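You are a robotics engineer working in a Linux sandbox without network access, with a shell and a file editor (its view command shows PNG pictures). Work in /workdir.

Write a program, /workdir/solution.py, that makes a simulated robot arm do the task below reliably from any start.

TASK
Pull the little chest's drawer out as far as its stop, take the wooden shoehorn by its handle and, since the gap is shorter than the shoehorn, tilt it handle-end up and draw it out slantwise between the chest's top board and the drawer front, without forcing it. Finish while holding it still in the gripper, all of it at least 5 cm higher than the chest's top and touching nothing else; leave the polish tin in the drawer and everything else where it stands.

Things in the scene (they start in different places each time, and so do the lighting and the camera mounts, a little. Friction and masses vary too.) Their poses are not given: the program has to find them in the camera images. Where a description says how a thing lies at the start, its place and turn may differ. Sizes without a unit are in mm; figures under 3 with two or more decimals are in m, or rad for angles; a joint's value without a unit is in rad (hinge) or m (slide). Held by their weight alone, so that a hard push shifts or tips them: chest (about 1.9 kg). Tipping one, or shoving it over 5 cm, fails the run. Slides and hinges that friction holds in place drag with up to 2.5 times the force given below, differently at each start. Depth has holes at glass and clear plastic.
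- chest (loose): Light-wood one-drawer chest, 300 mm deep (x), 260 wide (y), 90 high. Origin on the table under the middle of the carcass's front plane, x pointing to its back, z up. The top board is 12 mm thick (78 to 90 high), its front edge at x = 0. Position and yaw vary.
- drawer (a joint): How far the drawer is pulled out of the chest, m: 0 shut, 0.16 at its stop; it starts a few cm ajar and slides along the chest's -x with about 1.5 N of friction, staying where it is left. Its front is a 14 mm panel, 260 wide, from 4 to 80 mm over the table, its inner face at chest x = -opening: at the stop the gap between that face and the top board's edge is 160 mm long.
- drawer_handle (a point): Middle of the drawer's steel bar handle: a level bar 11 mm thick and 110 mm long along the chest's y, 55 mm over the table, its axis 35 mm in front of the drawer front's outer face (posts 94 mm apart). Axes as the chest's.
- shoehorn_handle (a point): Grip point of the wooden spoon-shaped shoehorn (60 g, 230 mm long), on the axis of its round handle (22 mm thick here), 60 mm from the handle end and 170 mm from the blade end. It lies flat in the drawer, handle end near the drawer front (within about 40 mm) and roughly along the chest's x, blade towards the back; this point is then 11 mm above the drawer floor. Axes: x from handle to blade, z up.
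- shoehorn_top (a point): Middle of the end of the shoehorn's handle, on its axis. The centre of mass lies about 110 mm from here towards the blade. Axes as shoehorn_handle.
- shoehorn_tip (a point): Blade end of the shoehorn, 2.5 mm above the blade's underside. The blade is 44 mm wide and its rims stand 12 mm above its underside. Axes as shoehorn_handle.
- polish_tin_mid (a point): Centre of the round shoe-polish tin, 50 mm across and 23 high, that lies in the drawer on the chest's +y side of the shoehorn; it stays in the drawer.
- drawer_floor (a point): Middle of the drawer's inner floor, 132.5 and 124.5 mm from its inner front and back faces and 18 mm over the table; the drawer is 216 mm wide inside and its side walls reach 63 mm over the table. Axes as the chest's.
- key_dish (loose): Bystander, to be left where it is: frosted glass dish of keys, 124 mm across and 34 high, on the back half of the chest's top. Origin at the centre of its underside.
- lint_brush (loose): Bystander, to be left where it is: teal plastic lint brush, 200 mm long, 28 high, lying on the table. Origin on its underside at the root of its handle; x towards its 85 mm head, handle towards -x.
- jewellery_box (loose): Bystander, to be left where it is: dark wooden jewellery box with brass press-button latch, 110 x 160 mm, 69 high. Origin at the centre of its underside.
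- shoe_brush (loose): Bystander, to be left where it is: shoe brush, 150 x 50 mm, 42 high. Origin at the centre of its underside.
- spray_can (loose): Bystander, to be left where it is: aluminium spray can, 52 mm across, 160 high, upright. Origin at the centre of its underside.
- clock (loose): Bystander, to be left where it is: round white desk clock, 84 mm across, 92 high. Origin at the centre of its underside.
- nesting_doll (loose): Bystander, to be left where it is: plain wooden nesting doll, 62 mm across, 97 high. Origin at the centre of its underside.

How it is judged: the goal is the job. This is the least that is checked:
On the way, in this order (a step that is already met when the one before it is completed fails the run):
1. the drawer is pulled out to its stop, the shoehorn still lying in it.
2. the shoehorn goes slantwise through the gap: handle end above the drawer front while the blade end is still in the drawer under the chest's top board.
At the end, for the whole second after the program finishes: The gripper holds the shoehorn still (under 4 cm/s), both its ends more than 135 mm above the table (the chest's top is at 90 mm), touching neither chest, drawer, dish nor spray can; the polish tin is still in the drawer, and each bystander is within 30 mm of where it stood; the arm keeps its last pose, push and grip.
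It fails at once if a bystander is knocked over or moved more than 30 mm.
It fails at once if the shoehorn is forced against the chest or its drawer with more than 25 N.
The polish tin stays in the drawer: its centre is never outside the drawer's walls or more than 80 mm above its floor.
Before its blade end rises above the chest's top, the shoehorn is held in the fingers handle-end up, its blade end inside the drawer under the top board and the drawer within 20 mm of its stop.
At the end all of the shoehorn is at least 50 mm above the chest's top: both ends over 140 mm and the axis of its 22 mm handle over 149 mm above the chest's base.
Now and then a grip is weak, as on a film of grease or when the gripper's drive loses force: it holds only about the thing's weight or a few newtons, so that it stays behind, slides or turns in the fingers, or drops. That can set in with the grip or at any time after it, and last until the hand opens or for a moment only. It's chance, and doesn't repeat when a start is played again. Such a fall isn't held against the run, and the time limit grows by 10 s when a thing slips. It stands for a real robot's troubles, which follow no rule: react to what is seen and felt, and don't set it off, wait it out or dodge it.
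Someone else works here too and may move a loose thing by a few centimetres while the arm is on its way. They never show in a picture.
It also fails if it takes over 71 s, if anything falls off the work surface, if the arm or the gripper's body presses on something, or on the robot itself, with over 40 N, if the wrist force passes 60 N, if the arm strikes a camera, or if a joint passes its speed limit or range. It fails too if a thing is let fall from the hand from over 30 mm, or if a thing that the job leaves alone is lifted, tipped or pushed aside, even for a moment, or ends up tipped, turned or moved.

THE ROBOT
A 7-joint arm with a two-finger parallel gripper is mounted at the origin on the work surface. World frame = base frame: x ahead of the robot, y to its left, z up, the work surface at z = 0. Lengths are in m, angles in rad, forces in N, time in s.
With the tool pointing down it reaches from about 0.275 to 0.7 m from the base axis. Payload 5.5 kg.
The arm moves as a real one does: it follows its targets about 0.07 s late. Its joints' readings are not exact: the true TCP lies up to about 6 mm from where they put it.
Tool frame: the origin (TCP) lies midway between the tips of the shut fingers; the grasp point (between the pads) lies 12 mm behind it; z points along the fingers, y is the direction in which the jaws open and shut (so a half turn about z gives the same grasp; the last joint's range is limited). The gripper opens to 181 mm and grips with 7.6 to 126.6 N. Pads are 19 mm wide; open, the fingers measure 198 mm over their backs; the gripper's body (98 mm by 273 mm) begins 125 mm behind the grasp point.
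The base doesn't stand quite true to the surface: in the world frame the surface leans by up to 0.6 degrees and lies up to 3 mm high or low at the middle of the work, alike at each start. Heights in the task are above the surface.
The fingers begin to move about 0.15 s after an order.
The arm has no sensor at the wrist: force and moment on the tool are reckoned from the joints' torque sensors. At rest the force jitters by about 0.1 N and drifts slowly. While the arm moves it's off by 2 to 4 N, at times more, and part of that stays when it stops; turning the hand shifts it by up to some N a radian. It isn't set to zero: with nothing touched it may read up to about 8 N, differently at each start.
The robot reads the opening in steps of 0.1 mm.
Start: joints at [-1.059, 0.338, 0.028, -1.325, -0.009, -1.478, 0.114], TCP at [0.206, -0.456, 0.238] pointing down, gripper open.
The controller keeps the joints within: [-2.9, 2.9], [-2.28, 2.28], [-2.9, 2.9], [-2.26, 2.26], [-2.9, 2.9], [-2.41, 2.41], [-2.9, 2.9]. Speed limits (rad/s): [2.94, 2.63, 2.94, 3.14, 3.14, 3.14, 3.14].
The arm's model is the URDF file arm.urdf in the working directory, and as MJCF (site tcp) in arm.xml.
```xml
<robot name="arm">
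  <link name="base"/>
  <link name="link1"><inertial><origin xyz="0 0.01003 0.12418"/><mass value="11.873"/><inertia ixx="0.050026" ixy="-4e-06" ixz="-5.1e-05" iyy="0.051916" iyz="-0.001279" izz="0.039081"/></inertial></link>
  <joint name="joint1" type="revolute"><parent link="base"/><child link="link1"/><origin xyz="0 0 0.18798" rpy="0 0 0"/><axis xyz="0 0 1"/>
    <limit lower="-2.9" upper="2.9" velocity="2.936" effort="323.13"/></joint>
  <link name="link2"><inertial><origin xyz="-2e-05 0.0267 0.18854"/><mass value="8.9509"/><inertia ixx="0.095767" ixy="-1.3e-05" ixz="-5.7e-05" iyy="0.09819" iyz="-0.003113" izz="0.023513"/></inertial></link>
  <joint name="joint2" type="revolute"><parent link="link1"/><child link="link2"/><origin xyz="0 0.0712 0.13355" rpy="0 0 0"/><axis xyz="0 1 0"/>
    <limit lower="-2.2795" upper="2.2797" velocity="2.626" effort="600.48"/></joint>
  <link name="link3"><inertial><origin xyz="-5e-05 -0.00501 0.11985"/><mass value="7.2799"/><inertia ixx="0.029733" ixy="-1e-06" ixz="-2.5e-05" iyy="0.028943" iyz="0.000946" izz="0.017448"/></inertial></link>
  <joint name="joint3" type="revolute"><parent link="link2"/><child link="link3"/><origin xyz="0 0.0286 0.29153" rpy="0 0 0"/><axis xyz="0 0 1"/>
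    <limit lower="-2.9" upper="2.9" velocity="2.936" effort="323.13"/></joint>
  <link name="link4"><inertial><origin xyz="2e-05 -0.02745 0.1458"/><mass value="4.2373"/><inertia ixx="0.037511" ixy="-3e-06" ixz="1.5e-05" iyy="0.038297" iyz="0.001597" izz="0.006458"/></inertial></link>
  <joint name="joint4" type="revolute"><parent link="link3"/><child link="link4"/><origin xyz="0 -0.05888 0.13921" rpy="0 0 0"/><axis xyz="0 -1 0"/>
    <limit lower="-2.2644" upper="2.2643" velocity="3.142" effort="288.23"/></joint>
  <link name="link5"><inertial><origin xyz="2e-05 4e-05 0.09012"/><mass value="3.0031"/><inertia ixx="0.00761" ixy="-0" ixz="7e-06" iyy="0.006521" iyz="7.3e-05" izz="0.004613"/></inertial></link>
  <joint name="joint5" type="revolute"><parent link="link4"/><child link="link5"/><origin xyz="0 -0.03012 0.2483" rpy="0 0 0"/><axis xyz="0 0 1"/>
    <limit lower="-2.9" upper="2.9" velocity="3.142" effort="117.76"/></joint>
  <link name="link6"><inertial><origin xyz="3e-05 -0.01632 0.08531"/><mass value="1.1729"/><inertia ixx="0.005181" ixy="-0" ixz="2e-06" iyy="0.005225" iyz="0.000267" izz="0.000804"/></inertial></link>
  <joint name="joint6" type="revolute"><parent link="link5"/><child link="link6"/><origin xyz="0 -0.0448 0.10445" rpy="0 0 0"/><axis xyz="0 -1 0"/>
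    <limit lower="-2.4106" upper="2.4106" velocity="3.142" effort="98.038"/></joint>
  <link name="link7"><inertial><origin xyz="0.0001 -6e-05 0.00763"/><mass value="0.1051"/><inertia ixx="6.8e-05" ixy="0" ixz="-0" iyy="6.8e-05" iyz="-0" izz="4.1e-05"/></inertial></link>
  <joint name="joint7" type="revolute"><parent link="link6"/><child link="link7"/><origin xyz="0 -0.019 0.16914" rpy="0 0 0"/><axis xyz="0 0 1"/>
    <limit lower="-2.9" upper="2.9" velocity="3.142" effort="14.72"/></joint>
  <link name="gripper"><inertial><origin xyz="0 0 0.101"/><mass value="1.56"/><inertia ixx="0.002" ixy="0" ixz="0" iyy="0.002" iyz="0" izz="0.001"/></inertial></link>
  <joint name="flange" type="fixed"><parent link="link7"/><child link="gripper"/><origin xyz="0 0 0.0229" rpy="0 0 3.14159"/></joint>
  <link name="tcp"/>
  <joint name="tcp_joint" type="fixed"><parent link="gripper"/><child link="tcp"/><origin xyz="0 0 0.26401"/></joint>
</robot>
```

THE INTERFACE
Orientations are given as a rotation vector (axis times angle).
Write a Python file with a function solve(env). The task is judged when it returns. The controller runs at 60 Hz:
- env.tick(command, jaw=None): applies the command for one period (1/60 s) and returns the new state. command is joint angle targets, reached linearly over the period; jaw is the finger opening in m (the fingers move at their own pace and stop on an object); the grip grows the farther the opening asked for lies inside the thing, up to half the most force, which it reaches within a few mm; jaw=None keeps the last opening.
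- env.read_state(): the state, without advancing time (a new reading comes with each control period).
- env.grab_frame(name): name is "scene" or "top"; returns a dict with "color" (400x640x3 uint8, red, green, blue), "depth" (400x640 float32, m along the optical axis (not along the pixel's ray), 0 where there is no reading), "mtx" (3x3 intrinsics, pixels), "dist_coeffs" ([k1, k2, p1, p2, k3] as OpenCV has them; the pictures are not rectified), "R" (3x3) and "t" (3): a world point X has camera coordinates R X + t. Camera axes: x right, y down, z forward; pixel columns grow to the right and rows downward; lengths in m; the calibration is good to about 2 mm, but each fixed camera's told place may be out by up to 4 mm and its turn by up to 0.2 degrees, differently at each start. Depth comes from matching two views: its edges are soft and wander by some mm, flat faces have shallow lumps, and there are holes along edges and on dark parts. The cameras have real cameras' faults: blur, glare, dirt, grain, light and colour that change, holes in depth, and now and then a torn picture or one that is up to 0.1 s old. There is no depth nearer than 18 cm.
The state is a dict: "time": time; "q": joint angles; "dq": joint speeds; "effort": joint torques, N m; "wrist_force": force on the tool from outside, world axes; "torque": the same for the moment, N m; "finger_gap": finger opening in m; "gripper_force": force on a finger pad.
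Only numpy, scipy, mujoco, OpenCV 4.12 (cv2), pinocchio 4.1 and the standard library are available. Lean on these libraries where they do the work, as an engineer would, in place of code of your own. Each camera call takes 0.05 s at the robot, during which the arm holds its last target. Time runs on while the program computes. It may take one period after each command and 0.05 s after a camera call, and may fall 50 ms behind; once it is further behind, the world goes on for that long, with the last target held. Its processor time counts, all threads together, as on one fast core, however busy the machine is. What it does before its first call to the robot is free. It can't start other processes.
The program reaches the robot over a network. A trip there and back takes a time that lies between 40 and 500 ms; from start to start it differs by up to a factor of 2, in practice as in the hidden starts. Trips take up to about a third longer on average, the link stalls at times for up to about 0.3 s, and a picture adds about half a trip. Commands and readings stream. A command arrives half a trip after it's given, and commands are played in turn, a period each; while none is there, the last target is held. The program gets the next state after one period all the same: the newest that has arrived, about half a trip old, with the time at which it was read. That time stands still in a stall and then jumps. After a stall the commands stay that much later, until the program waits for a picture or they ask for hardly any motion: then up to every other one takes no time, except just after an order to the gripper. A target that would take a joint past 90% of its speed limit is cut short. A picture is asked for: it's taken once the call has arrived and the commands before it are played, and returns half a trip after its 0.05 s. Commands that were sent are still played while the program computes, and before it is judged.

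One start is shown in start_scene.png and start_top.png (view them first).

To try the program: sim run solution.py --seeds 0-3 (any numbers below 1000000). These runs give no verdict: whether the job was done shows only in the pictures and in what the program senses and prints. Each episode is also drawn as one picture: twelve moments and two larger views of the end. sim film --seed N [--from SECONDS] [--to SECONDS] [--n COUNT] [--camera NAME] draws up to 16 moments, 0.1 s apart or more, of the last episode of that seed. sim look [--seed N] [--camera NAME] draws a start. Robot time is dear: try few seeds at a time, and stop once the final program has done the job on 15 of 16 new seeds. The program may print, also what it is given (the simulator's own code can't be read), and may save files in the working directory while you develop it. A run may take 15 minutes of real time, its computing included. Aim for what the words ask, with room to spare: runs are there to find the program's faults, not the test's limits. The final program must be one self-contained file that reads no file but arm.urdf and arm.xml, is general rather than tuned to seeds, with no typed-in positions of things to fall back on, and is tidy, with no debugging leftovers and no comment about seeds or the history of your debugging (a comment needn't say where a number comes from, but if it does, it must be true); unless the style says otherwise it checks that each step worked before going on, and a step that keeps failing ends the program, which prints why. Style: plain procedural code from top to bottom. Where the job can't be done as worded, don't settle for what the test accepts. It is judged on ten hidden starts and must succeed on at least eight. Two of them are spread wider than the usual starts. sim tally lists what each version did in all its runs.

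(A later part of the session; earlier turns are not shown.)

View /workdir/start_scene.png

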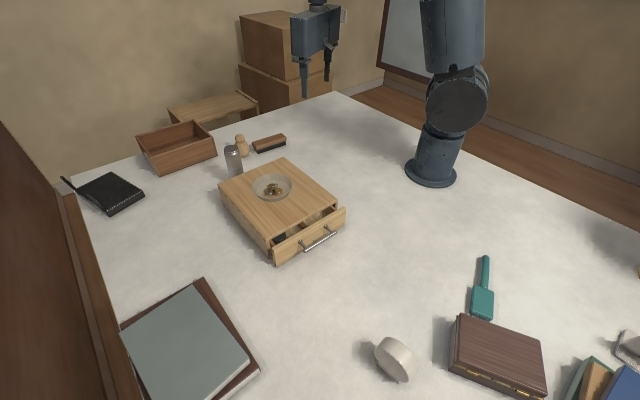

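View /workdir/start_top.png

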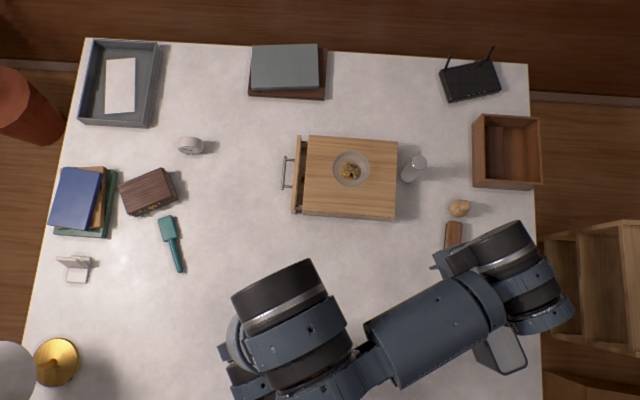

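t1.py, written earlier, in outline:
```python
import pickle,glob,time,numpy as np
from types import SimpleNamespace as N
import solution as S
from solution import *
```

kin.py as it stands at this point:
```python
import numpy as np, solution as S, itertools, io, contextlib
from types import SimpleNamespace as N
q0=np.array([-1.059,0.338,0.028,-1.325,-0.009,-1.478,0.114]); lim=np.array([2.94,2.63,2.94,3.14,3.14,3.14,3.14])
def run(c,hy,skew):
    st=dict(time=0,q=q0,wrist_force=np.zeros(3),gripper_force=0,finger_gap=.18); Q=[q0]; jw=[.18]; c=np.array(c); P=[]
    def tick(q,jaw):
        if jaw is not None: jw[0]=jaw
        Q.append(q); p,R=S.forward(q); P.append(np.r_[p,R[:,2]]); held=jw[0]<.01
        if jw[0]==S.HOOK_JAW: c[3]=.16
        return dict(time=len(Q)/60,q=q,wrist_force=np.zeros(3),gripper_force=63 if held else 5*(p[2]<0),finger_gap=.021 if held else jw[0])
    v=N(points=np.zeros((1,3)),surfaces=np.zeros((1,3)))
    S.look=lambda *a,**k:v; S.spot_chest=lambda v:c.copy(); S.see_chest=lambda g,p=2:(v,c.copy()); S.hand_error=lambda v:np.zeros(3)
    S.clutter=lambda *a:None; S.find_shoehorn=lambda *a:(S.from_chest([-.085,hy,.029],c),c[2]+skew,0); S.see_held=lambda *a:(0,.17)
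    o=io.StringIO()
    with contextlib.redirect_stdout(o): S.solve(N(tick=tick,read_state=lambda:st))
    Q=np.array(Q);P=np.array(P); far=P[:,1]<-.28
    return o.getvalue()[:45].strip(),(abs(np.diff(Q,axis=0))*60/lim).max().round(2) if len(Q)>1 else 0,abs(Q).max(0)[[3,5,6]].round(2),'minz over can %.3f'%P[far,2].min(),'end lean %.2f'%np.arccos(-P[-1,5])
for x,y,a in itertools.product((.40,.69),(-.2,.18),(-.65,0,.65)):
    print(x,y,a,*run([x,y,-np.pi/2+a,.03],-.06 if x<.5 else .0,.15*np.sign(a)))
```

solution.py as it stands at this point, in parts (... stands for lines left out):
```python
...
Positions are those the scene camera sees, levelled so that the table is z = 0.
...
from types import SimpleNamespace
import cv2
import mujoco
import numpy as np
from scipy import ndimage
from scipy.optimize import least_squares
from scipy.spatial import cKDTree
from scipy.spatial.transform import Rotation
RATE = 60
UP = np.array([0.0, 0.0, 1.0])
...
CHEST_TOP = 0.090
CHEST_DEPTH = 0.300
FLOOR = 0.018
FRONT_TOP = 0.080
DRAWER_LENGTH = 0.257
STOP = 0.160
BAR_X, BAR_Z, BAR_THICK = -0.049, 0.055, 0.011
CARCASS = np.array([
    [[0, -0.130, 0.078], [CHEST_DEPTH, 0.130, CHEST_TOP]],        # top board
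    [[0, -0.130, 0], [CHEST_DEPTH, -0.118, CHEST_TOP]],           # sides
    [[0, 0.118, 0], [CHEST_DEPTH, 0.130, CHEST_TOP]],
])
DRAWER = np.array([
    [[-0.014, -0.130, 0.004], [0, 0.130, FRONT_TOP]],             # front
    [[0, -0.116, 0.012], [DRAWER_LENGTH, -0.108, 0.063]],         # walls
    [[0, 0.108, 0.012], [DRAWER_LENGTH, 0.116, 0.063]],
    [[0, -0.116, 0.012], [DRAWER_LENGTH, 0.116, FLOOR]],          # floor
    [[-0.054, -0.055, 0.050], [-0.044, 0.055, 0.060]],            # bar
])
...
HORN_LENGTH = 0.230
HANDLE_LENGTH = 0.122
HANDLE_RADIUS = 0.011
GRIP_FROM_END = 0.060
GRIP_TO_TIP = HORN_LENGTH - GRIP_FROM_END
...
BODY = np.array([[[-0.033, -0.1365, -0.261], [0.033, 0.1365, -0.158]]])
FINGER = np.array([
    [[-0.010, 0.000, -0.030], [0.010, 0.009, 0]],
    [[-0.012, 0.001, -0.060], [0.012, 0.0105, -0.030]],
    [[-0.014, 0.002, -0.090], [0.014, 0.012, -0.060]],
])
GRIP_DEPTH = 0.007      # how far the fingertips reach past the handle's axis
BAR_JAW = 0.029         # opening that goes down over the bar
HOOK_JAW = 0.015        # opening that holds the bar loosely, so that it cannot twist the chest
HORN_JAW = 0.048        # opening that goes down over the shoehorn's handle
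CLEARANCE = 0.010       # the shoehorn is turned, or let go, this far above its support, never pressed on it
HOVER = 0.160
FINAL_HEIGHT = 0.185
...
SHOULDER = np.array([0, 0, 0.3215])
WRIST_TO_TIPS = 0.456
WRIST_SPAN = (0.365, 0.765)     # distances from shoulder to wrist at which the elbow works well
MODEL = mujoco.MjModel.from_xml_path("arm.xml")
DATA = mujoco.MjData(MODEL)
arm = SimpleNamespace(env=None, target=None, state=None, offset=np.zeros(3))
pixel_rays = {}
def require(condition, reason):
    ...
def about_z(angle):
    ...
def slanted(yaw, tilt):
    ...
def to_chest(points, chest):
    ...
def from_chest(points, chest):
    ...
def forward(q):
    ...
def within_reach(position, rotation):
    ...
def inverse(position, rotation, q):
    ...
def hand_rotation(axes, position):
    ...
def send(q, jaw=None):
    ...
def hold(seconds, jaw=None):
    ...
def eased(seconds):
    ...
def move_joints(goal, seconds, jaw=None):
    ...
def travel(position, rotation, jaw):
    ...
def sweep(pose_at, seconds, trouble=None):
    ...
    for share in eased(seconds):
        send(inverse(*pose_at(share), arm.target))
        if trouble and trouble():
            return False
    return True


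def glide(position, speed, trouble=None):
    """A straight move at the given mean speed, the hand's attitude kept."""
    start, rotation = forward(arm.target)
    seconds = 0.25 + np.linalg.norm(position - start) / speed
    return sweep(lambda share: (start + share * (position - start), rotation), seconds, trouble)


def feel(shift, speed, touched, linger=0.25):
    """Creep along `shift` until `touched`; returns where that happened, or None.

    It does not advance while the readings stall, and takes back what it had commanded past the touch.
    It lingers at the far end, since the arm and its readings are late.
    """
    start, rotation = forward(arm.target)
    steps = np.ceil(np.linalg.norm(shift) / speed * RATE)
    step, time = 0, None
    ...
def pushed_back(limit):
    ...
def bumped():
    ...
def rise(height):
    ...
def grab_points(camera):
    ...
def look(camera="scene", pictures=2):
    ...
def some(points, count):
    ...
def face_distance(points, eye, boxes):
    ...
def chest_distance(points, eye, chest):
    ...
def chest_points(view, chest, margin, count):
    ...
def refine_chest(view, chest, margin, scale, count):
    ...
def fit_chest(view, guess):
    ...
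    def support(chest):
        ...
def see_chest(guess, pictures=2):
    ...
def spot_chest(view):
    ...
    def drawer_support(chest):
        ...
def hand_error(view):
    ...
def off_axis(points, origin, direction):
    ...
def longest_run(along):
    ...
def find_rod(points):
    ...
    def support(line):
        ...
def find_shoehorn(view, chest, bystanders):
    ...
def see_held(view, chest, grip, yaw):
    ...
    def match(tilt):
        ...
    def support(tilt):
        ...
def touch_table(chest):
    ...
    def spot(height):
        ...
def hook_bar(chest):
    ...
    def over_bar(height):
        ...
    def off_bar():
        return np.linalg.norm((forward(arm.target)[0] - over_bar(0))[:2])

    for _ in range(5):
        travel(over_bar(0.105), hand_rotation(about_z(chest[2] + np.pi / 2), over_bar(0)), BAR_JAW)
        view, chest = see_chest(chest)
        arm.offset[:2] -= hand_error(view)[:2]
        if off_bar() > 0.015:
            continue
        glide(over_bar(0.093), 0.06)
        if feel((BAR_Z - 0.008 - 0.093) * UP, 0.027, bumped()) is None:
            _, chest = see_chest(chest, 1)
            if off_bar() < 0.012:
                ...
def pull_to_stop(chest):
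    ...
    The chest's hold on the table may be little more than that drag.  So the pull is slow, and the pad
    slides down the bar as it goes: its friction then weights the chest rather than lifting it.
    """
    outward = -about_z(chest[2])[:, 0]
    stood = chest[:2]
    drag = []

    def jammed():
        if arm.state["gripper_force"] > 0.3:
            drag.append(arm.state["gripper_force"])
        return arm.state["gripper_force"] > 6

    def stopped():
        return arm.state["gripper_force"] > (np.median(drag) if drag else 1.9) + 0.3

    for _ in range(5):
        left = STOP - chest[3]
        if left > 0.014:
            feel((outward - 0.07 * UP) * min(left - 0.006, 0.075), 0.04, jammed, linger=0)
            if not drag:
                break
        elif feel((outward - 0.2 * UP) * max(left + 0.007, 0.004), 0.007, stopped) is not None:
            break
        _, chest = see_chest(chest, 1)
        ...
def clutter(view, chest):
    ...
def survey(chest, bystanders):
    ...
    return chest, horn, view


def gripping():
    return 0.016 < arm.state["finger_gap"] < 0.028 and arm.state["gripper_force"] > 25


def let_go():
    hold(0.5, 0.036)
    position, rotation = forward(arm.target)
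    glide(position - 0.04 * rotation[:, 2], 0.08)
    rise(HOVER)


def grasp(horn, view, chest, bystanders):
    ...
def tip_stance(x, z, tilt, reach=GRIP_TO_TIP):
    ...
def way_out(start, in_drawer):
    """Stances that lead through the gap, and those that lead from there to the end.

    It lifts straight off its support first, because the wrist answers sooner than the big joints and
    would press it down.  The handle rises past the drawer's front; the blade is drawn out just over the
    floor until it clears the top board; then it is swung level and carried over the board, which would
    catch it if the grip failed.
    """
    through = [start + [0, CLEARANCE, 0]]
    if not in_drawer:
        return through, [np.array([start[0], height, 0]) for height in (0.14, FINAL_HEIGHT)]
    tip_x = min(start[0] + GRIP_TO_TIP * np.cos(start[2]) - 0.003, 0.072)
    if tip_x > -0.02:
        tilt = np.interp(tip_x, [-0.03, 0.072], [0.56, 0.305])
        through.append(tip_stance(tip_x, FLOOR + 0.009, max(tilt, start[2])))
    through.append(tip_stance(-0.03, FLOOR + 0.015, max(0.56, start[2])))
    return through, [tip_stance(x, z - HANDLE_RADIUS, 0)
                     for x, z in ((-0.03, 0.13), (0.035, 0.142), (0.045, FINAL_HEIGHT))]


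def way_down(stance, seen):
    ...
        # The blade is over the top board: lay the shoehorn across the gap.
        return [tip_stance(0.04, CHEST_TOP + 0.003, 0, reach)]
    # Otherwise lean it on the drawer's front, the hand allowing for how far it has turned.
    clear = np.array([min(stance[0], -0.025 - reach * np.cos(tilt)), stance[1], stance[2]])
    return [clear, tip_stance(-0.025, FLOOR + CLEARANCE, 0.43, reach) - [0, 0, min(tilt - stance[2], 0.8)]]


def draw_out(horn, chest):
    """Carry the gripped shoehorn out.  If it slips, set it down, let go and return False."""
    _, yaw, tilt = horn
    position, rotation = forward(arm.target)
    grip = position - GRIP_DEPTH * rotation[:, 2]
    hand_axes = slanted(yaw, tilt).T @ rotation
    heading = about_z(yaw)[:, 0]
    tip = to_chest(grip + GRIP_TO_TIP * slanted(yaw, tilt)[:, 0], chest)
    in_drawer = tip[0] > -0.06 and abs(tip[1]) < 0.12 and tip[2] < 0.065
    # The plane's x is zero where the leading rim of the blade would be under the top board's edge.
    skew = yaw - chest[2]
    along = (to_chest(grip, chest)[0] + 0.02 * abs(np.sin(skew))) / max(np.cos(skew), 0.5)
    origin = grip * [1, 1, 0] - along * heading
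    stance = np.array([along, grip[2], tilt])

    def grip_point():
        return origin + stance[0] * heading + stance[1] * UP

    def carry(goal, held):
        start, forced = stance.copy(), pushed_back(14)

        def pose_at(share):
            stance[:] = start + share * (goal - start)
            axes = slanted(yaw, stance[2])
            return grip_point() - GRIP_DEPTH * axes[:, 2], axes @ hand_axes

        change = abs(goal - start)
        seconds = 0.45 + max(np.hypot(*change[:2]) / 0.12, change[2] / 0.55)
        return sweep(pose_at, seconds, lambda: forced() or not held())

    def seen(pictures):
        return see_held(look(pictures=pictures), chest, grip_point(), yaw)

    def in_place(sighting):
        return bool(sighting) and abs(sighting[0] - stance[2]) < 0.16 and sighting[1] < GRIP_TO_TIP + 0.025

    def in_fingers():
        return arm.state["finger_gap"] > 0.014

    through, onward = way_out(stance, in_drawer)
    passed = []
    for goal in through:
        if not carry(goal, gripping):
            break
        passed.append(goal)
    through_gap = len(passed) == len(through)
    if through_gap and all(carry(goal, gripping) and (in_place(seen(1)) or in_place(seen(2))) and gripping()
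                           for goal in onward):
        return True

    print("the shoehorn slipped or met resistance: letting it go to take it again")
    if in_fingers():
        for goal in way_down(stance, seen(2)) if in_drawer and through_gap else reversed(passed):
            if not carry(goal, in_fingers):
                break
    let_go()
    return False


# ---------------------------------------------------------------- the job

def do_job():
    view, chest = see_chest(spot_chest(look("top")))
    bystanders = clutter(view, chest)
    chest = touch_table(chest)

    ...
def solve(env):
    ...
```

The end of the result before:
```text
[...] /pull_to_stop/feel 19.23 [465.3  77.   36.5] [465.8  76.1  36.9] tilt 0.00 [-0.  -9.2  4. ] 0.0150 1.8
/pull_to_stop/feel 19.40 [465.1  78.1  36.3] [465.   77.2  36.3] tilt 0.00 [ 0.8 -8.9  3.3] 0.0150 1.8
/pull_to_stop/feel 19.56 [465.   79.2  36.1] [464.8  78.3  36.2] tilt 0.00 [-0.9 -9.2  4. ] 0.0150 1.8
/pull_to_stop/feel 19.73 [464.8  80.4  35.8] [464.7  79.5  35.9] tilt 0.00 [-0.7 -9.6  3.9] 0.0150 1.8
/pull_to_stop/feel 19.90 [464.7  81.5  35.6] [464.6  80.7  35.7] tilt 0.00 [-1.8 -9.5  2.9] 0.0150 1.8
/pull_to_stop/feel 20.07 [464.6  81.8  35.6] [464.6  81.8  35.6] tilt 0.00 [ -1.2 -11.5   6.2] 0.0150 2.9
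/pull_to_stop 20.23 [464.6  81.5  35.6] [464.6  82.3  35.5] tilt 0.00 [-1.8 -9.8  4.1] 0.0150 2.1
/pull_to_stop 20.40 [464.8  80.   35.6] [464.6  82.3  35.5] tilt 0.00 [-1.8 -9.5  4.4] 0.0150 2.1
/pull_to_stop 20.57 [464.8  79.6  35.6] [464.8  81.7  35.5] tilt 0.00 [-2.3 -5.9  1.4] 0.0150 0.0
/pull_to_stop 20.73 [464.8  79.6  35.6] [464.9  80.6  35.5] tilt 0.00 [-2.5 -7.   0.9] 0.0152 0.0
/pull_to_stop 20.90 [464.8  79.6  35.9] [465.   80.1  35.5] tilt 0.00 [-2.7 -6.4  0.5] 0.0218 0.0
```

```bash
cd /workdir; python3 - <<'E'
s=open('solution.py').read()
def rep(a,b):
    global s
    assert s.count(a)==1,(a,s.count(a)); s=s.replace(a,b)
rep('''    def jammed():
        if arm.state["gripper_force"] > 0.3:
            drag.append(arm.state["gripper_force"])
        return arm.state["gripper_force"] > 6
''','''    def jammed():
        force = arm.state["gripper_force"]
        if force > 0.3:
            drag.append(force)
        return force > (np.median(drag) + 0.7 if len(drag) > 30 else 6)
''')
rep("        _, chest = see_chest(chest, 1)\n        require(np","        _, chest = see_chest(chest)\n        require(np")
rep('''    tip_x = min(start[0] + GRIP_TO_TIP * np.cos(start[2]) - 0.003, 0.072)
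    if tip_x > -0.02:
        tilt = np.interp(tip_x, [-0.03, 0.072], [0.56, 0.305])
        through.append(tip_stance(tip_x, FLOOR + 0.009, max(tilt, start[2])))
''','''    tip_x = start[0] + GRIP_TO_TIP * np.cos(start[2])
    if start[2] < 0.1:
        through.append(tip_stance(0.074, FLOOR + 0.009, 0.305))
    elif tip_x > -0.02:
        tilt = np.interp(tip_x, [-0.03, 0.074], [0.56, 0.305])
        through.append(tip_stance(tip_x - 0.003, FLOOR + 0.009, max(tilt, start[2])))
''')
rep("    if start[2] < 0.1:\n","    if tip_x > 0.055:\n")
a=s.index('def draw_out'); b=s.index('# ---------------------------------------------------------------- the job')
s=s[:a]+'''def take_on(horn, chest):
    """Describe the shoehorn just gripped: its upright plane, its stance there and the hand's axes on it."""
    _, yaw, tilt = horn
    position, rotation = forward(arm.target)
    grip = position - GRIP_DEPTH * rotation[:, 2]
    axes = slanted(yaw, tilt)
    tip = to_chest(grip + GRIP_TO_TIP * axes[:, 0], chest)
    # The plane's x is zero where the leading rim of the blade would be under the top board's edge.
    skew = yaw - chest[2]
    along = (to_chest(grip, chest)[0] + 0.02 * abs(np.sin(skew))) / max(np.cos(skew), 0.5)
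    return SimpleNamespace(yaw=yaw, origin=grip - about_z(yaw) @ [along, 0, grip[2]], hand=axes.T @ rotation,
                           stance=np.array([along, grip[2], tilt]),
                           from_drawer=tip[0] > -0.06 and abs(tip[1]) < 0.12 and tip[2] < 0.065)


def grip_point(load):
    return load.origin + about_z(load.yaw) @ [load.stance[0], 0, load.stance[1]]


def carry(load, goal, held):
    """Move the shoehorn to a stance.  False if it meets resistance or is no longer `held`."""
    start, forced = load.stance, pushed_back(14)
    change = goal - start
    for share in eased(0.45 + max(np.hypot(*change[:2]) / 0.12, abs(change[2]) / 0.55)):
        load.stance = start + share * change
        axes = slanted(load.yaw, load.stance[2])
        send(inverse(grip_point(load) - GRIP_DEPTH * axes[:, 2], axes @ load.hand, arm.target))
        if forced() or not held():
            return False
    return True


def sits_as_taken(load, chest):
    """Whether the shoehorn is seen not to have turned or slid in the fingers; a doubt gets a second look."""
    for pictures in (1, 2):
        seen = see_held(look(pictures=pictures), chest, grip_point(load), load.yaw)
        if seen and abs(seen[0] - load.stance[2]) < 0.16 and seen[1] < GRIP_TO_TIP + 0.025:
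            return gripping()
    return False


def draw_out(horn, chest):
    """Carry the gripped shoehorn out.  If it slips, set it down, let go and return False."""
    load = take_on(horn, chest)
    through, onward = way_out(load.stance, load.from_drawer)
    way_back = []
    for goal in through:
        if not carry(load, goal, gripping):
            break
        way_back.insert(0, goal)
    else:
        if all(carry(load, goal, gripping) and sits_as_taken(load, chest) for goal in onward):
            return True
        if load.from_drawer and in_fingers():
            way_back = way_down(load.stance, see_held(look(), chest, grip_point(load), load.yaw))

    print("the shoehorn slipped or met resistance: letting it go to take it again")
    for goal in way_back:
        if not (in_fingers() and carry(load, goal, in_fingers)):
            break
    let_go()
    return False


'''+s[b:]
rep('''def let_go():''','''def in_fingers():
    return arm.state["finger_gap"] > 0.014


def let_go():''')
a=s.index('def sweep'); b=s.index('def feel')
s=s[:a]+'''def glide(position, speed, trouble=None):
    """A straight move at about the given mean speed, the hand's attitude kept.  False if `trouble` cut it short."""
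    start, rotation = forward(arm.target)
    for share in eased(0.25 + np.linalg.norm(position - start) / speed):
        send(inverse(start + share * (position - start), rotation, arm.target))
        if trouble and trouble():
            return False
    return True


'''+s[b:]
open('solution.py','w').write(s)
E
cat > t6.py <<'E'
from t1 import *
import sys
rng=np.random.default_rng(1); n=bad=none=0
for fn in sys.argv[1:]:
    S.pixel_rays.clear(); log,fr=pickle.load(open(fn,'rb')); S.arm.offset[:]=0; c=spot_chest(vw(fr[0])); last=None
    for f in fr[2:]:
        if f['tag']==last or 'draw' in f['tag']: continue
        last=f['tag']; v=vw(f); c=fit_chest(v,c)
        for k in range(5):
            a=rng.uniform(0,6.3); c2=fit_chest(v,c+[.045*np.cos(a),.045*np.sin(a),rng.uniform(-.15,.15),0]); n+=1
            if c2 is None: none+=1; print(fn,last,'none')
            elif abs(c2-c)[[0,1,3]].max()>.004: bad+=1; print(fn,last,c,c2)
print(n,bad,none)
E
OMP_NUM_THREADS=1 python3 t6.py data/run*; python3 kin.py 2>/dev/null | cut -c1-70; cat solution.py
```

```text
130 0 0
0.4 -0.2 -0.65 done: the shoehorn is out and held 0.65 [2.05 1.48 1.67
0.4 -0.2 0 done: the shoehorn is out and held 0.66 [2.21 1.48 2.31] mi
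0.4 -0.2 0.65 done: the shoehorn is out and held 0.6 [2.21 1.56 1.07] 
0.4 0.18 -0.65 done: the shoehorn is out and held 0.64 [2.11 1.48 1.88
0.4 0.18 0 done: the shoehorn is out and held 0.64 [2.   1.48 1.58] mi
0.4 0.18 0.65 done: the shoehorn is out and held 0.66 [2.21 1.48 2.22]
0.69 -0.2 -0.65 done: the shoehorn is out and held 0.68 [1.32 1.7  1.2
0.69 -0.2 0 done: the shoehorn is out and held 0.65 [1.33 1.81 1.82] m
0.69 -0.2 0.65 done: the shoehorn is out and held 0.72 [1.44 2.   0.85
0.69 0.18 -0.65 done: the shoehorn is out and held 1.07 [1.32 1.61 1.9
0.69 0.18 0 done: the shoehorn is out and held 0.64 [1.32 1.69 1.44] m
0.69 0.18 0.65 done: the shoehorn is out and held 0.65 [1.39 1.88 2.06
"""Open the chest's drawer and draw the shoehorn out of it slantwise.

Positions are those the scene camera sees, levelled so that the table is z = 0.
`arm.offset` takes them to the arm's own readings; it is measured from pictures
of the fingers and from a touch of the table.

A chest is (x, y, yaw, opening).  A stance of the shoehorn is (x, z, tilt): where
its gripped point is in the upright plane it lies in, and how far its handle end is
raised.  Lengths are in m, angles in rad, forces in N.
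"""
from types import SimpleNamespace

import cv2
import mujoco
import numpy as np
from scipy import ndimage
from scipy.optimize import least_squares
from scipy.spatial import cKDTree
from scipy.spatial.transform import Rotation

RATE = 60
UP = np.array([0.0, 0.0, 1.0])

# The chest, in its own frame.  Boxes are (low corner, high corner); the drawer's are for opening 0.
CHEST_TOP = 0.090
CHEST_DEPTH = 0.300
FLOOR = 0.018
FRONT_TOP = 0.080
DRAWER_LENGTH = 0.257
STOP = 0.160
BAR_X, BAR_Z, BAR_THICK = -0.049, 0.055, 0.011
CARCASS = np.array([
    [[0, -0.130, 0.078], [CHEST_DEPTH, 0.130, CHEST_TOP]],        # top board
    [[0, -0.130, 0], [CHEST_DEPTH, -0.118, CHEST_TOP]],           # sides
    [[0, 0.118, 0], [CHEST_DEPTH, 0.130, CHEST_TOP]],
])
DRAWER = np.array([
    [[-0.014, -0.130, 0.004], [0, 0.130, FRONT_TOP]],             # front
    [[0, -0.116, 0.012], [DRAWER_LENGTH, -0.108, 0.063]],         # walls
    [[0, 0.108, 0.012], [DRAWER_LENGTH, 0.116, 0.063]],
    [[0, -0.116, 0.012], [DRAWER_LENGTH, 0.116, FLOOR]],          # floor
    [[-0.054, -0.055, 0.050], [-0.044, 0.055, 0.060]],            # bar
])

# The shoehorn.
HORN_LENGTH = 0.230
HANDLE_LENGTH = 0.122
HANDLE_RADIUS = 0.011
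GRIP_FROM_END = 0.060
GRIP_TO_TIP = HORN_LENGTH - GRIP_FROM_END

# The hand.  The boxes are in the tool frame; the tapered finger's are for the shut gripper.
BODY = np.array([[[-0.033, -0.1365, -0.261], [0.033, 0.1365, -0.158]]])
FINGER = np.array([
    [[-0.010, 0.000, -0.030], [0.010, 0.009, 0]],
    [[-0.012, 0.001, -0.060], [0.012, 0.0105, -0.030]],
    [[-0.014, 0.002, -0.090], [0.014, 0.012, -0.060]],
])
GRIP_DEPTH = 0.007      # how far the fingertips reach past the handle's axis
BAR_JAW = 0.029         # opening that goes down over the bar
HOOK_JAW = 0.015        # opening that holds the bar loosely, so that it cannot twist the chest
HORN_JAW = 0.048        # opening that goes down over the shoehorn's handle
CLEARANCE = 0.010       # the shoehorn is turned, or let go, this far above its support, never pressed on it
HOVER = 0.160
FINAL_HEIGHT = 0.185

# The arm.
SHOULDER = np.array([0, 0, 0.3215])
WRIST_TO_TIPS = 0.456
WRIST_SPAN = (0.365, 0.765)     # distances from shoulder to wrist at which the elbow works well
MODEL = mujoco.MjModel.from_xml_path("arm.xml")
DATA = mujoco.MjData(MODEL)
arm = SimpleNamespace(env=None, target=None, state=None, offset=np.zeros(3))
pixel_rays = {}


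def require(condition, reason):
    if not condition:
        raise RuntimeError(reason)


# ---------------------------------------------------------------- geometry

def about_z(angle):
    c, s = np.cos(angle), np.sin(angle)
    return np.array([[c, -s, 0], [s, c, 0], [0, 0, 1.0]])


def slanted(yaw, tilt):
    """Axes whose x heads along `yaw` and dips by `tilt`."""
    return Rotation.from_euler("ZY", [yaw, tilt]).as_matrix()


def to_chest(points, chest):
    return (points - [chest[0], chest[1], 0]) @ about_z(chest[2])


def from_chest(points, chest):
    return np.asarray(points) @ about_z(chest[2]).T + [chest[0], chest[1], 0]


def forward(q):
    DATA.qpos[:] = q
    mujoco.mj_kinematics(MODEL, DATA)
    return DATA.site_xpos[0] - arm.offset, DATA.site_xmat[0].reshape(3, 3).copy()


def within_reach(position, rotation):
    """The tool's rotation, leant just enough to keep the elbow from going straight or folding up."""
    wrist = position + arm.offset - WRIST_TO_TIPS * rotation[:, 2] - SHOULDER
    span = np.linalg.norm(wrist)
    axis = np.cross(rotation[:, 2], wrist / span)
    lean = axis * (span - np.clip(span, *WRIST_SPAN)) / (WRIST_TO_TIPS * axis @ axis)
    require(np.linalg.norm(lean) < 0.3, f"the arm cannot reach {position.round(3)}")
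    return Rotation.from_rotvec(lean).as_matrix() @ rotation


def inverse(position, rotation, q):
    """Joint angles near q for a tool pose; the spare third joint stays where it is."""
    rotation = within_reach(position, rotation)
    q = q.copy()
    jacobian = np.zeros((6, 7))
    for _ in range(60):
        at, turned = forward(q)
        error = np.r_[position - at, Rotation.from_matrix(rotation @ turned.T).as_rotvec()]
        if abs(error).max() < 1e-5:
            break
        mujoco.mj_comPos(MODEL, DATA)
        mujoco.mj_jacSite(MODEL, DATA, jacobian[:3], jacobian[3:], 0)
        jacobian[:, 2] = 0
        step = jacobian.T @ np.linalg.solve(jacobian @ jacobian.T + 1e-5 * np.eye(6), error)
        q += step / max(1, abs(step).max() / 0.3)
    require(abs(error).max() < 1e-3 and np.all(abs(q) < MODEL.jnt_range[:, 1] - 0.03),
            f"the arm cannot reach {position.round(3)}")
    return q


def hand_rotation(axes, position):
    """The tool pointing down `axes` with its jaws along their y, with the last joint near mid-range."""
    rotation = axes @ np.diag([1.0, -1.0, -1.0])
    q = arm.target.copy()
    q[0], q[6] = np.arctan2(position[1], position[0]), -0.5
    return rotation if forward(q)[1][:, 1] @ rotation[:, 1] > 0 else rotation @ about_z(np.pi)


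# ---------------------------------------------------------------- moving

def send(q, jaw=None):
    arm.target = q
    arm.state = arm.env.tick(q, jaw)


def hold(seconds, jaw=None):
    for _ in range(round(seconds * RATE)):
        send(arm.target, jaw)


def eased(seconds):
    u = np.linspace(0, 1, max(2, round(seconds * RATE)) + 1)[1:]
    return u ** 3 * (10 - 15 * u + 6 * u * u)


def move_joints(goal, seconds, jaw=None):
    start = arm.target
    for share in eased(seconds):
        send(start + share * (goal - start), jaw)


def travel(position, rotation, jaw):
    """A free move, above everything on the table."""
    seed = arm.target.copy()
    here = forward(seed)[0]
    seed[0] += np.arctan2(position[1], position[0]) - np.arctan2(here[1], here[0])
    goal = inverse(position, rotation, seed)
    change = abs(goal - arm.target)
    move_joints(goal, 0.6 + max(change[:4].max() / 0.9, change.max() / 1.8), jaw)


def glide(position, speed, trouble=None):
    """A straight move at about the given mean speed, the hand's attitude kept.  False if `trouble` cut it short."""
    start, rotation = forward(arm.target)
    for share in eased(0.25 + np.linalg.norm(position - start) / speed):
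        send(inverse(start + share * (position - start), rotation, arm.target))
        if trouble and trouble():
            return False
    return True


def feel(shift, speed, touched, linger=0.25):
    """Creep along `shift` until `touched`; returns where that happened, or None.

    It does not advance while the readings stall, and takes back what it had commanded past the touch.
    It lingers at the far end, since the arm and its readings are late.
    """
    start, rotation = forward(arm.target)
    steps = np.ceil(np.linalg.norm(shift) / speed * RATE)
    step, time = 0, None
    while step < steps + linger * RATE:
        step += arm.state["time"] != time
        time = arm.state["time"]
        send(inverse(start + shift * min(1, step / steps), rotation, arm.target))
        if touched():
            contact = arm.state["q"]
            move_joints(contact, 0.05)
            return forward(contact)[0]
    return None


def pushed_back(limit):
    """A test of whether the force on the hand has changed by `limit` from what it is now."""
    before = arm.state["wrist_force"].copy()
    return lambda: np.linalg.norm(arm.state["wrist_force"] - before) > limit


def bumped():
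    """A test of whether the empty fingers have met something."""
    pushed = pushed_back(14)
    return lambda: arm.state["gripper_force"] > 0.5 or pushed()


def rise(height):
    here = forward(arm.target)[0]
    glide(np.r_[here[:2], max(height, here[2])], 0.15)


# ---------------------------------------------------------------- seeing

def grab_points(camera):
    """One depth picture as points over the work area, rescaled so that the table comes out at z = 0.

    Also returns which of them lie off the blurred depth edges, and the camera's place.
    """
    frame = arm.env.grab_frame(camera)
    depth = frame["depth"]
    if camera not in pixel_rays:
        pixels = np.indices(depth.shape)[::-1].reshape(2, -1).T.astype(np.float32)
        rays = cv2.undistortPoints(pixels[:, None], frame["mtx"], frame["dist_coeffs"])[:, 0]
        pixel_rays[camera] = np.c_[rays, np.ones(len(rays))] @ frame["R"]
    eye = -frame["R"].T @ frame["t"]
    points = eye + pixel_rays[camera] * depth.reshape(-1, 1)
    x, y, z = points.T
    inside = (x > 0.1) & (x < 0.9) & (abs(y) < 0.65) & (z > -0.04) & (z < 0.5)
    points = points[inside]
    cross = cv2.getStructuringElement(cv2.MORPH_CROSS, (3, 3))
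    smooth = (cv2.morphologyEx(depth, cv2.MORPH_GRADIENT, cross) < 0.025 * depth).ravel()[inside]

    table = points[::11]
    table = table[(table[:, 2] < 0.03) & (table[:, 0] < 0.75) & (abs(table[:, 1]) < 0.5)]
    terms = np.c_[table[:, :2], np.ones(len(table))]
    plane = np.median(table[:, 2]) * UP
    for tolerance in (0.012, 0.007, 0.005):
        near = abs(table[:, 2] - terms @ plane) < tolerance
        plane = np.linalg.lstsq(terms[near], table[near, 2], rcond=None)[0]
    rays = points - eye
    table_height = (eye[:2] - rays[:, :2] * eye[2] / rays[:, 2:]) @ plane[:2] + plane[2]
    points = eye + rays * (eye[2] / (eye[2] - table_height))[:, None]
    raised = points[:, 2] > 0.008
    return points[raised], smooth[raised], eye


def look(camera="scene", pictures=2):
    """What stands on the table, from several pictures taken with the arm at rest."""
    hold(0.15)
    points, smooth, eyes = zip(*(grab_points(camera) for _ in range(pictures)))
    points = np.concatenate(points)
    hold(1 / RATE)
    return SimpleNamespace(points=points, surfaces=points[np.concatenate(smooth)], eye=eyes[0], pictures=pictures)


def some(points, count):
    return points[np.random.default_rng(0).permutation(len(points))[:count]]


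def face_distance(points, eye, boxes):
    """Distance of each point from the nearest of the boxes' faces that are turned to the camera."""
    low, high = boxes[:, 0, :, None], boxes[:, 1, :, None]
    facing = np.where(eye[:, None] > (low + high) / 2, high, low)
    outside = (points.T - np.clip(points.T, low, high)) ** 2
    squared = outside.sum(1, keepdims=True) - outside + (points.T - facing) ** 2
    return np.sqrt(np.maximum(squared.min((0, 1)), 0))


def chest_distance(points, eye, chest):
    boxes = np.concatenate([CARCASS, DRAWER - [chest[3], 0, 0]])
    return face_distance(to_chest(points, chest), to_chest(eye, chest), boxes)


def chest_points(view, chest, margin, count):
    """Up to `count` points from the chest's outline and its drawer."""
    x, y, z = to_chest(view.points, chest).T
    around = (x > BAR_X - chest[3] - margin) & (x < CHEST_DEPTH + margin) & (abs(y) < 0.13 + margin)
    middle = (x > margin) & (x < CHEST_DEPTH - margin) & (abs(y) < 0.13 - margin)
    return some(view.points[around & ~middle & (z > FLOOR + 0.006) & (z < CHEST_TOP + 0.008)], count)


def refine_chest(view, chest, margin, scale, count):
    points = chest_points(view, chest, margin, count)
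    if len(points) < 200:
        return chest
    return least_squares(lambda c: chest_distance(points, view.eye, c), chest, loss="cauchy", f_scale=scale,
                         x_scale=[1, 1, 5, 1], max_nfev=15, xtol=1e-4, ftol=1e-3).x


def fit_chest(view, guess):
    """The chest that explains the view, or None; chest and drawer may each be some cm off the guess."""
    sample = chest_points(view, guess, 0.08, 800)

    def support(chest):
        return np.exp(-(chest_distance(sample, view.eye, chest) / 0.006) ** 2).sum()

    chest = max(guess, refine_chest(view, guess, 0.06, 0.012, 500), key=support)
    for _ in range(2):
        ahead, aside, _ = about_z(chest[2]).T
        shifts = np.linspace(-0.06, 0.06, 21)
        chest = max((chest + np.r_[aside[:2] * shift, 0, 0] for shift in shifts), key=support)
        chest = max((chest + np.r_[ahead[:2] * shift, 0, shift] for shift in shifts), key=support)
        chest = max((np.r_[chest[:3], opening] for opening in np.linspace(0, STOP, 21)), key=support)
        chest = refine_chest(view, chest, 0.03, 0.005, 600)
    chest = refine_chest(view, chest, 0.012, 0.003, 2000)
    explained = np.sum(chest_distance(chest_points(view, chest, 0.03, 1000), view.eye, chest) < 0.006)
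    return chest if explained > 550 else None


def see_chest(guess, pictures=2):
    """A fresh view and the chest in it."""
    for _ in range(3):
        view = look(pictures=pictures)
        chest = fit_chest(view, guess)
        if chest is not None:
            return view, chest
    raise RuntimeError("what is seen does not match the chest")


def spot_chest(view):
    """A rough chest from the overhead view: the largest patch at the height of its top."""
    points = view.points
    cell, corner = 0.005, np.array([0.05, -0.7])
    cells = ((points[abs(points[:, 2] - CHEST_TOP) < 0.008, :2] - corner) / cell).astype(int)
    grid = np.zeros((180, 280), bool)
    grid[tuple(cells.T)] = True
    grid = ndimage.binary_fill_holes(ndimage.binary_closing(grid, np.ones((2, 2))))
    labels, count = ndimage.label(ndimage.binary_opening(grid, np.ones((7, 7))))
    require(count > 0, "no chest is seen from above")
    patch = np.argwhere(labels == 1 + np.argmax(np.bincount(labels.ravel())[1:]))
    middle, _, degrees = cv2.minAreaRect(((patch + 0.5) * cell + corner).astype(np.float32))
    near = np.linalg.norm(points[:, :2] - middle, axis=1) < 0.3
    lower = points[near & (points[:, 2] > 0.03) & (points[:, 2] < CHEST_TOP - 0.006)]

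    def drawer_support(chest):
        ahead = lower[to_chest(lower, chest)[:, 0] < -0.015]
< truncated lines 364-436 >
...r None.  It is sought at the drawer, then about it."""
    points = view.surfaces
    hand, rotation = forward(arm.target)
    x, y, z = to_chest(points, chest).T
    below_hand = (points - hand) @ rotation[:, 2] > 0.01
    points = points[below_hand & (x > -0.45) & (x < 0.07) & (abs(y) < 0.3) & (z < HOVER)]
    points = points[chest_distance(points, view.eye, chest) > 0.008]
    x, y, z = to_chest(points, chest).T
    new = bystanders.query(points, distance_upper_bound=0.01)[0] > 0.01
    at_drawer = (abs(y) < 0.11) & ((x > -chest[3]) | (new & (z > FRONT_TOP - 0.01)))
    rod = find_rod(points[at_drawer]) or find_rod(points[at_drawer | new])
    if not rod:
        return None
    middle, axis, (near_end, far_end) = rod
    # The blade is the end that lies further back or lower down.
    if axis @ (about_z(chest[2])[:, 0] - UP) < 0:
        axis, near_end, far_end = -axis, -far_end, -near_end

    # The points lie on the side of the handle that faces the camera.
    facing = np.cross(axis, np.cross(view.eye - middle, axis))
    middle = middle - 0.007 * facing / np.linalg.norm(facing)
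    yaw, tilt = np.arctan2(axis[1], axis[0]), -np.arcsin(axis[2])
    x, y, z = to_chest(middle, chest)
    in_drawer = -chest[3] < x < 0 and abs(y) < 0.108
    ground = FLOOR if in_drawer else 0
    if abs(tilt) < 0.12 and z < ground + HANDLE_RADIUS + 0.008:
        tilt, middle[2] = 0, ground + HANDLE_RADIUS
        axis = slanted(yaw, 0)[:, 0]
        if in_drawer:
            # The drawer's front may hide the handle's end, and its length confines it.
            to_front = (-chest[3] - x) / np.cos(yaw - chest[2])
            near_end = np.clip(min(near_end, far_end - HANDLE_LENGTH), to_front,
                               to_front + DRAWER_LENGTH - HORN_LENGTH)
    return middle + (near_end + GRIP_FROM_END) * axis, yaw, tilt


def see_held(view, chest, grip, yaw):
    """Tilt of the held shoehorn and its reach from the fingers to the tip, or None if it is not there.

    The gripper's body may hide either end, so the whole outline is matched, turned about the gripped
    point, and the reach is taken to be as gripped unless it is seen to be longer.
    """
    points = view.points[np.linalg.norm(view.points - grip, axis=1) < HORN_LENGTH]
    points = points[chest_distance(points, view.eye, chest) > 0.007]
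    x, _, z = ((points - grip) @ forward(arm.target)[1]).T
    points = points[(abs(x) > 0.016 - 0.08 * z) | (z > 0.014)]
    points = points[abs((points - grip) @ about_z(yaw)[:, 1]) < 0.022] - grip

    def match(tilt):
        along, _, up = (points @ slanted(yaw, tilt)).T
        surface = np.interp(along, [0.055, 0.072], [0.005, -0.007])
        return along, np.exp(-((up - surface) / 0.006) ** 2)

    def support(tilt):
        along, weight = match(tilt)
        return np.sqrt(np.histogram(along, 24, (-0.08, 0.16), weights=weight / view.pictures)[0]).sum()

    tilt = max(np.arange(-0.4, 1.7, 0.02), key=support)
    if support(tilt) < 10:
        return None
    along, weight = match(tilt)
    return tilt, max(GRIP_TO_TIP, longest_run(along[weight > 0.3])[1])


# ---------------------------------------------------------------- the drawer

def touch_table(chest):
    """Find the table's height by touch, beside the bar, where the drawer will be once it is open."""
    def spot(height):
        return from_chest([-chest[3] - 0.075, -0.09, height], chest)

    travel(spot(FINAL_HEIGHT), hand_rotation(about_z(chest[2] + np.pi / 2), spot(0)), BAR_JAW)
    glide(spot(0.11), 0.15)
    view, chest = see_chest(chest)
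    arm.offset -= hand_error(view)
    glide(spot(0.11), 0.15)
    require(glide(spot(0.015), 0.12, bumped()), "something is in the way in front of the drawer")
    contact = feel(-0.009 * UP, 0.008, bumped(), linger=0)
    if contact is None:
        contact = feel(-0.016 * UP, 0.0023, bumped())
    require(contact is not None, "the table was not felt where it is seen")
    arm.offset[2] += contact[2]
    rise(0.105)
    return chest


def hook_bar(chest):
    """Lower the fingers either side of the bar and close them loosely round it."""
    def over_bar(height):
        return from_chest([BAR_X - chest[3], 0, height], chest)

    def off_bar():
        return np.linalg.norm((forward(arm.target)[0] - over_bar(0))[:2])

    for _ in range(5):
        travel(over_bar(0.105), hand_rotation(about_z(chest[2] + np.pi / 2), over_bar(0)), BAR_JAW)
        view, chest = see_chest(chest)
        arm.offset[:2] -= hand_error(view)[:2]
        if off_bar() > 0.015:
            continue
        glide(over_bar(0.093), 0.06)
        if feel((BAR_Z - 0.008 - 0.093) * UP, 0.027, bumped()) is None:
            _, chest = see_chest(chest, 1)
            if off_bar() < 0.012:
                hold(0.3, HOOK_JAW)
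                return chest
        rise(0.105)
    raise RuntimeError("the fingers do not get round the drawer's handle")


def pull_to_stop(chest):
    """Pull in stages, watching the chest, until the pad on the bar feels more than the drawer's drag; then let go.

    The chest's hold on the table may be little more than that drag.  So the pull is slow, and the pad
    slides down the bar as it goes: its friction then weights the chest rather than lifting it.
    """
    outward = -about_z(chest[2])[:, 0]
    stood = chest[:2]
    drag = []

    def jammed():
        force = arm.state["gripper_force"]
        if force > 0.3:
            drag.append(force)
        return force > (np.median(drag) + 0.7 if len(drag) > 30 else 6)

    def stopped():
        return arm.state["gripper_force"] > (np.median(drag) if drag else 1.9) + 0.3

    for _ in range(5):
        left = STOP - chest[3]
        if left > 0.014:
            feel((outward - 0.07 * UP) * min(left - 0.006, 0.075), 0.04, jammed, linger=0)
            if not drag:
                break
        elif feel((outward - 0.2 * UP) * max(left + 0.007, 0.004), 0.007, stopped) is not None:
            break
        _, chest = see_chest(chest)
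        require(np.linalg.norm(chest[:2] - stood) < 0.02, "the chest slides along with its drawer")
        if left <= 0.014 and chest[3] > STOP - 0.002:
            break
    hold(0.1)
    glide(forward(arm.target)[0] - outward * (HOOK_JAW - BAR_THICK) / 2, 0.03)
    hold(0.3, HOOK_JAW + 0.007)
    glide(forward(arm.target)[0] + 0.035 * UP, 0.05)
    rise(0.12)
    return chest


def clutter(view, chest):
    """A search tree of what stands about the chest, so that it is not taken for the shoehorn later."""
    x, y, _ = to_chest(view.points, chest).T
    return cKDTree(view.points[(x < -0.15) | (x > 0) | (abs(y) > 0.15)])


# ---------------------------------------------------------------- the shoehorn

def survey(chest, bystanders):
    """From above the open drawer: the chest and the shoehorn (or None)."""
    for back in (0.10, 0.20):
        above = from_chest([-back, -0.03, HOVER], chest)
        travel(above, hand_rotation(about_z(chest[2]), above), HORN_JAW)
        view, chest = see_chest(chest, 3)
        arm.offset[:2] -= hand_error(view)[:2]
        horn = find_shoehorn(view, chest, bystanders)
        if horn or chest[3] < STOP / 2:
            break
    return chest, horn, view


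def gripping():
    return 0.016 < arm.state["finger_gap"] < 0.028 and arm.state["gripper_force"] > 25


def in_fingers():
    return arm.state["finger_gap"] > 0.014


def let_go():
    hold(0.5, 0.036)
    position, rotation = forward(arm.target)
    glide(position - 0.04 * rotation[:, 2], 0.08)
    rise(HOVER)


def grasp(horn, view, chest, bystanders):
    """Take the handle square to its axis.  False, with the hand up again, if that fails."""
    grip, yaw, tilt = horn
    axes = slanted(yaw, tilt)
    normal = axes[:, 2]
    x, y, z = ((view.surfaces - grip) @ axes).T
    beside = np.sort(abs(y[(abs(x) < 0.016) & (abs(y) > 0.024) & (z > 0) & (z < 0.07)]))
    room = beside[10] if len(beside) > 10 else np.inf
    jaw = np.clip(2 * (room - 0.016), 0.032, HORN_JAW)

    above = grip + normal * max(0.105 - grip[2], 0.05) / normal[2]
    travel(above, hand_rotation(axes, grip), jaw)
    view, chest_now = see_chest(chest)
    horn_now = find_shoehorn(view, chest_now, bystanders) or horn
    moved = (np.linalg.norm(chest_now[:2] - chest[:2]) > 0.008
             or np.any(abs((horn_now[0] - grip) @ axes) > [0.02, 0.008, 0.015]))
    if moved or not glide(grip + 0.02 * normal, 0.07, bumped()):
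        rise(HOVER)
        return False
    contact = feel(-(0.02 + GRIP_DEPTH) * normal, 0.02, bumped())
    if contact is not None:
        if (contact - grip) @ normal > -0.002:
            let_go()
            return False
        glide(contact + 0.0015 * normal, 0.02)
    for _ in range(round(1.2 * RATE)):
        send(arm.target, 0.008)
        if arm.state["gripper_force"] > 40:
            break
    hold(0.1)
    if not gripping():
        let_go()
        return False
    return True


def tip_stance(x, z, tilt, reach=GRIP_TO_TIP):
    """The stance that puts the underside of the blade's end at (x, z)."""
    c, s = np.cos(tilt), np.sin(tilt)
    return np.array([x - reach * c + HANDLE_RADIUS * s, z + reach * s + HANDLE_RADIUS * c, tilt])


def way_out(start, in_drawer):
    """Stances that lead through the gap, and those that lead from there to the end.

    It lifts straight off its support first, because the wrist answers sooner than the big joints and
    would press it down.  The handle rises past the drawer's front; the blade is drawn out just over the
    floor until it clears the top board; then it is swung level and carried over the board, which would
    catch it if the grip failed.
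    """
    through = [start + [0, CLEARANCE, 0]]
    if not in_drawer:
        return through, [np.array([start[0], height, 0]) for height in (0.14, FINAL_HEIGHT)]
    tip_x = start[0] + GRIP_TO_TIP * np.cos(start[2])
    if tip_x > 0.055:
        through.append(tip_stance(0.074, FLOOR + 0.009, 0.305))
    elif tip_x > -0.02:
        tilt = np.interp(tip_x, [-0.03, 0.074], [0.56, 0.305])
        through.append(tip_stance(tip_x - 0.003, FLOOR + 0.009, max(tilt, start[2])))
    through.append(tip_stance(-0.03, FLOOR + 0.015, max(0.56, start[2])))
    return through, [tip_stance(x, z - HANDLE_RADIUS, 0)
                     for x, z in ((-0.03, 0.13), (0.035, 0.142), (0.045, FINAL_HEIGHT))]


def way_down(stance, seen):
    """Stances that bring a shoehorn that slipped after the gap to just above a place where it will rest."""
    tilt, reach = seen or (stance[2], GRIP_TO_TIP)
    if stance[0] + reach * np.cos(tilt) > 0.01 and stance[1] - reach * np.sin(tilt) > FRONT_TOP:
        # The blade is over the top board: lay the shoehorn across the gap.
        return [tip_stance(0.04, CHEST_TOP + 0.003, 0, reach)]
    # Otherwise lean it on the drawer's front, the hand allowing for how far it has turned.
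    clear = np.array([min(stance[0], -0.025 - reach * np.cos(tilt)), stance[1], stance[2]])
    return [clear, tip_stance(-0.025, FLOOR + CLEARANCE, 0.43, reach) - [0, 0, min(tilt - stance[2], 0.8)]]


def take_on(horn, chest):
    """Describe the shoehorn just gripped: its upright plane, its stance there and the hand's axes on it."""
    _, yaw, tilt = horn
    position, rotation = forward(arm.target)
    grip = position - GRIP_DEPTH * rotation[:, 2]
    axes = slanted(yaw, tilt)
    tip = to_chest(grip + GRIP_TO_TIP * axes[:, 0], chest)
    # The plane's x is zero where the leading rim of the blade would be under the top board's edge.
    skew = yaw - chest[2]
    along = (to_chest(grip, chest)[0] + 0.02 * abs(np.sin(skew))) / max(np.cos(skew), 0.5)
    return SimpleNamespace(yaw=yaw, origin=grip - about_z(yaw) @ [along, 0, grip[2]], hand=axes.T @ rotation,
                           stance=np.array([along, grip[2], tilt]),
                           from_drawer=tip[0] > -0.06 and abs(tip[1]) < 0.12 and tip[2] < 0.065)


def grip_point(load):
    return load.origin + about_z(load.yaw) @ [load.stance[0], 0, load.stance[1]]


def carry(load, goal, held):
    """Move the shoehorn to a stance.  False if it meets resistance or is no longer `held`."""
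    start, forced = load.stance, pushed_back(14)
    change = goal - start
    for share in eased(0.45 + max(np.hypot(*change[:2]) / 0.12, abs(change[2]) / 0.55)):
        load.stance = start + share * change
        axes = slanted(load.yaw, load.stance[2])
        send(inverse(grip_point(load) - GRIP_DEPTH * axes[:, 2], axes @ load.hand, arm.target))
        if forced() or not held():
            return False
    return True


def sits_as_taken(load, chest):
    """Whether the shoehorn is seen not to have turned or slid in the fingers; a doubt gets a second look."""
    for pictures in (1, 2):
        seen = see_held(look(pictures=pictures), chest, grip_point(load), load.yaw)
        if seen and abs(seen[0] - load.stance[2]) < 0.16 and seen[1] < GRIP_TO_TIP + 0.025:
            return gripping()
    return False


def draw_out(horn, chest):
    """Carry the gripped shoehorn out.  If it slips, set it down, let go and return False."""
    load = take_on(horn, chest)
    through, onward = way_out(load.stance, load.from_drawer)
    way_back = []
    for goal in through:
        if not carry(load, goal, gripping):
            break
        way_back.insert(0, goal)
    else:
        if all(carry(load, goal, gripping) and sits_as_taken(load, chest) for goal in onward):
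            return True
        if load.from_drawer and in_fingers():
            way_back = way_down(load.stance, see_held(look(), chest, grip_point(load), load.yaw))

    print("the shoehorn slipped or met resistance: letting it go to take it again")
    for goal in way_back:
        if not (in_fingers() and carry(load, goal, in_fingers)):
            break
    let_go()
    return False


# ---------------------------------------------------------------- the job

def do_job():
    view, chest = see_chest(spot_chest(look("top")))
    bystanders = clutter(view, chest)
    chest = touch_table(chest)

    pulls = takes = 0
    horn = None
    while True:
        shortfall_allowed = 0.004 if pulls + takes == 1 else 0.010
        if pulls == 0 or chest[3] < STOP - shortfall_allowed:
            pulls += 1
            require(pulls <= 3, "the drawer does not come out to its stop")
            chest = pull_to_stop(hook_bar(chest))
        else:
            takes += 1
            require(horn, "the shoehorn is not to be seen")
            require(takes <= 5, "the shoehorn cannot be got out in a firm grip")
            if grasp(horn, view, chest, bystanders) and draw_out(horn, chest):
                return
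        chest, horn, view = survey(chest, bystanders)


def solve(env):
    arm.env, arm.state = env, env.read_state()
    arm.target, arm.offset = np.array(arm.state["q"]), np.zeros(3)
    pixel_rays.clear()
    try:
        do_job()
        print("done: the shoehorn is out and held")
    except RuntimeError as reason:
        print("stopped:", reason)
```

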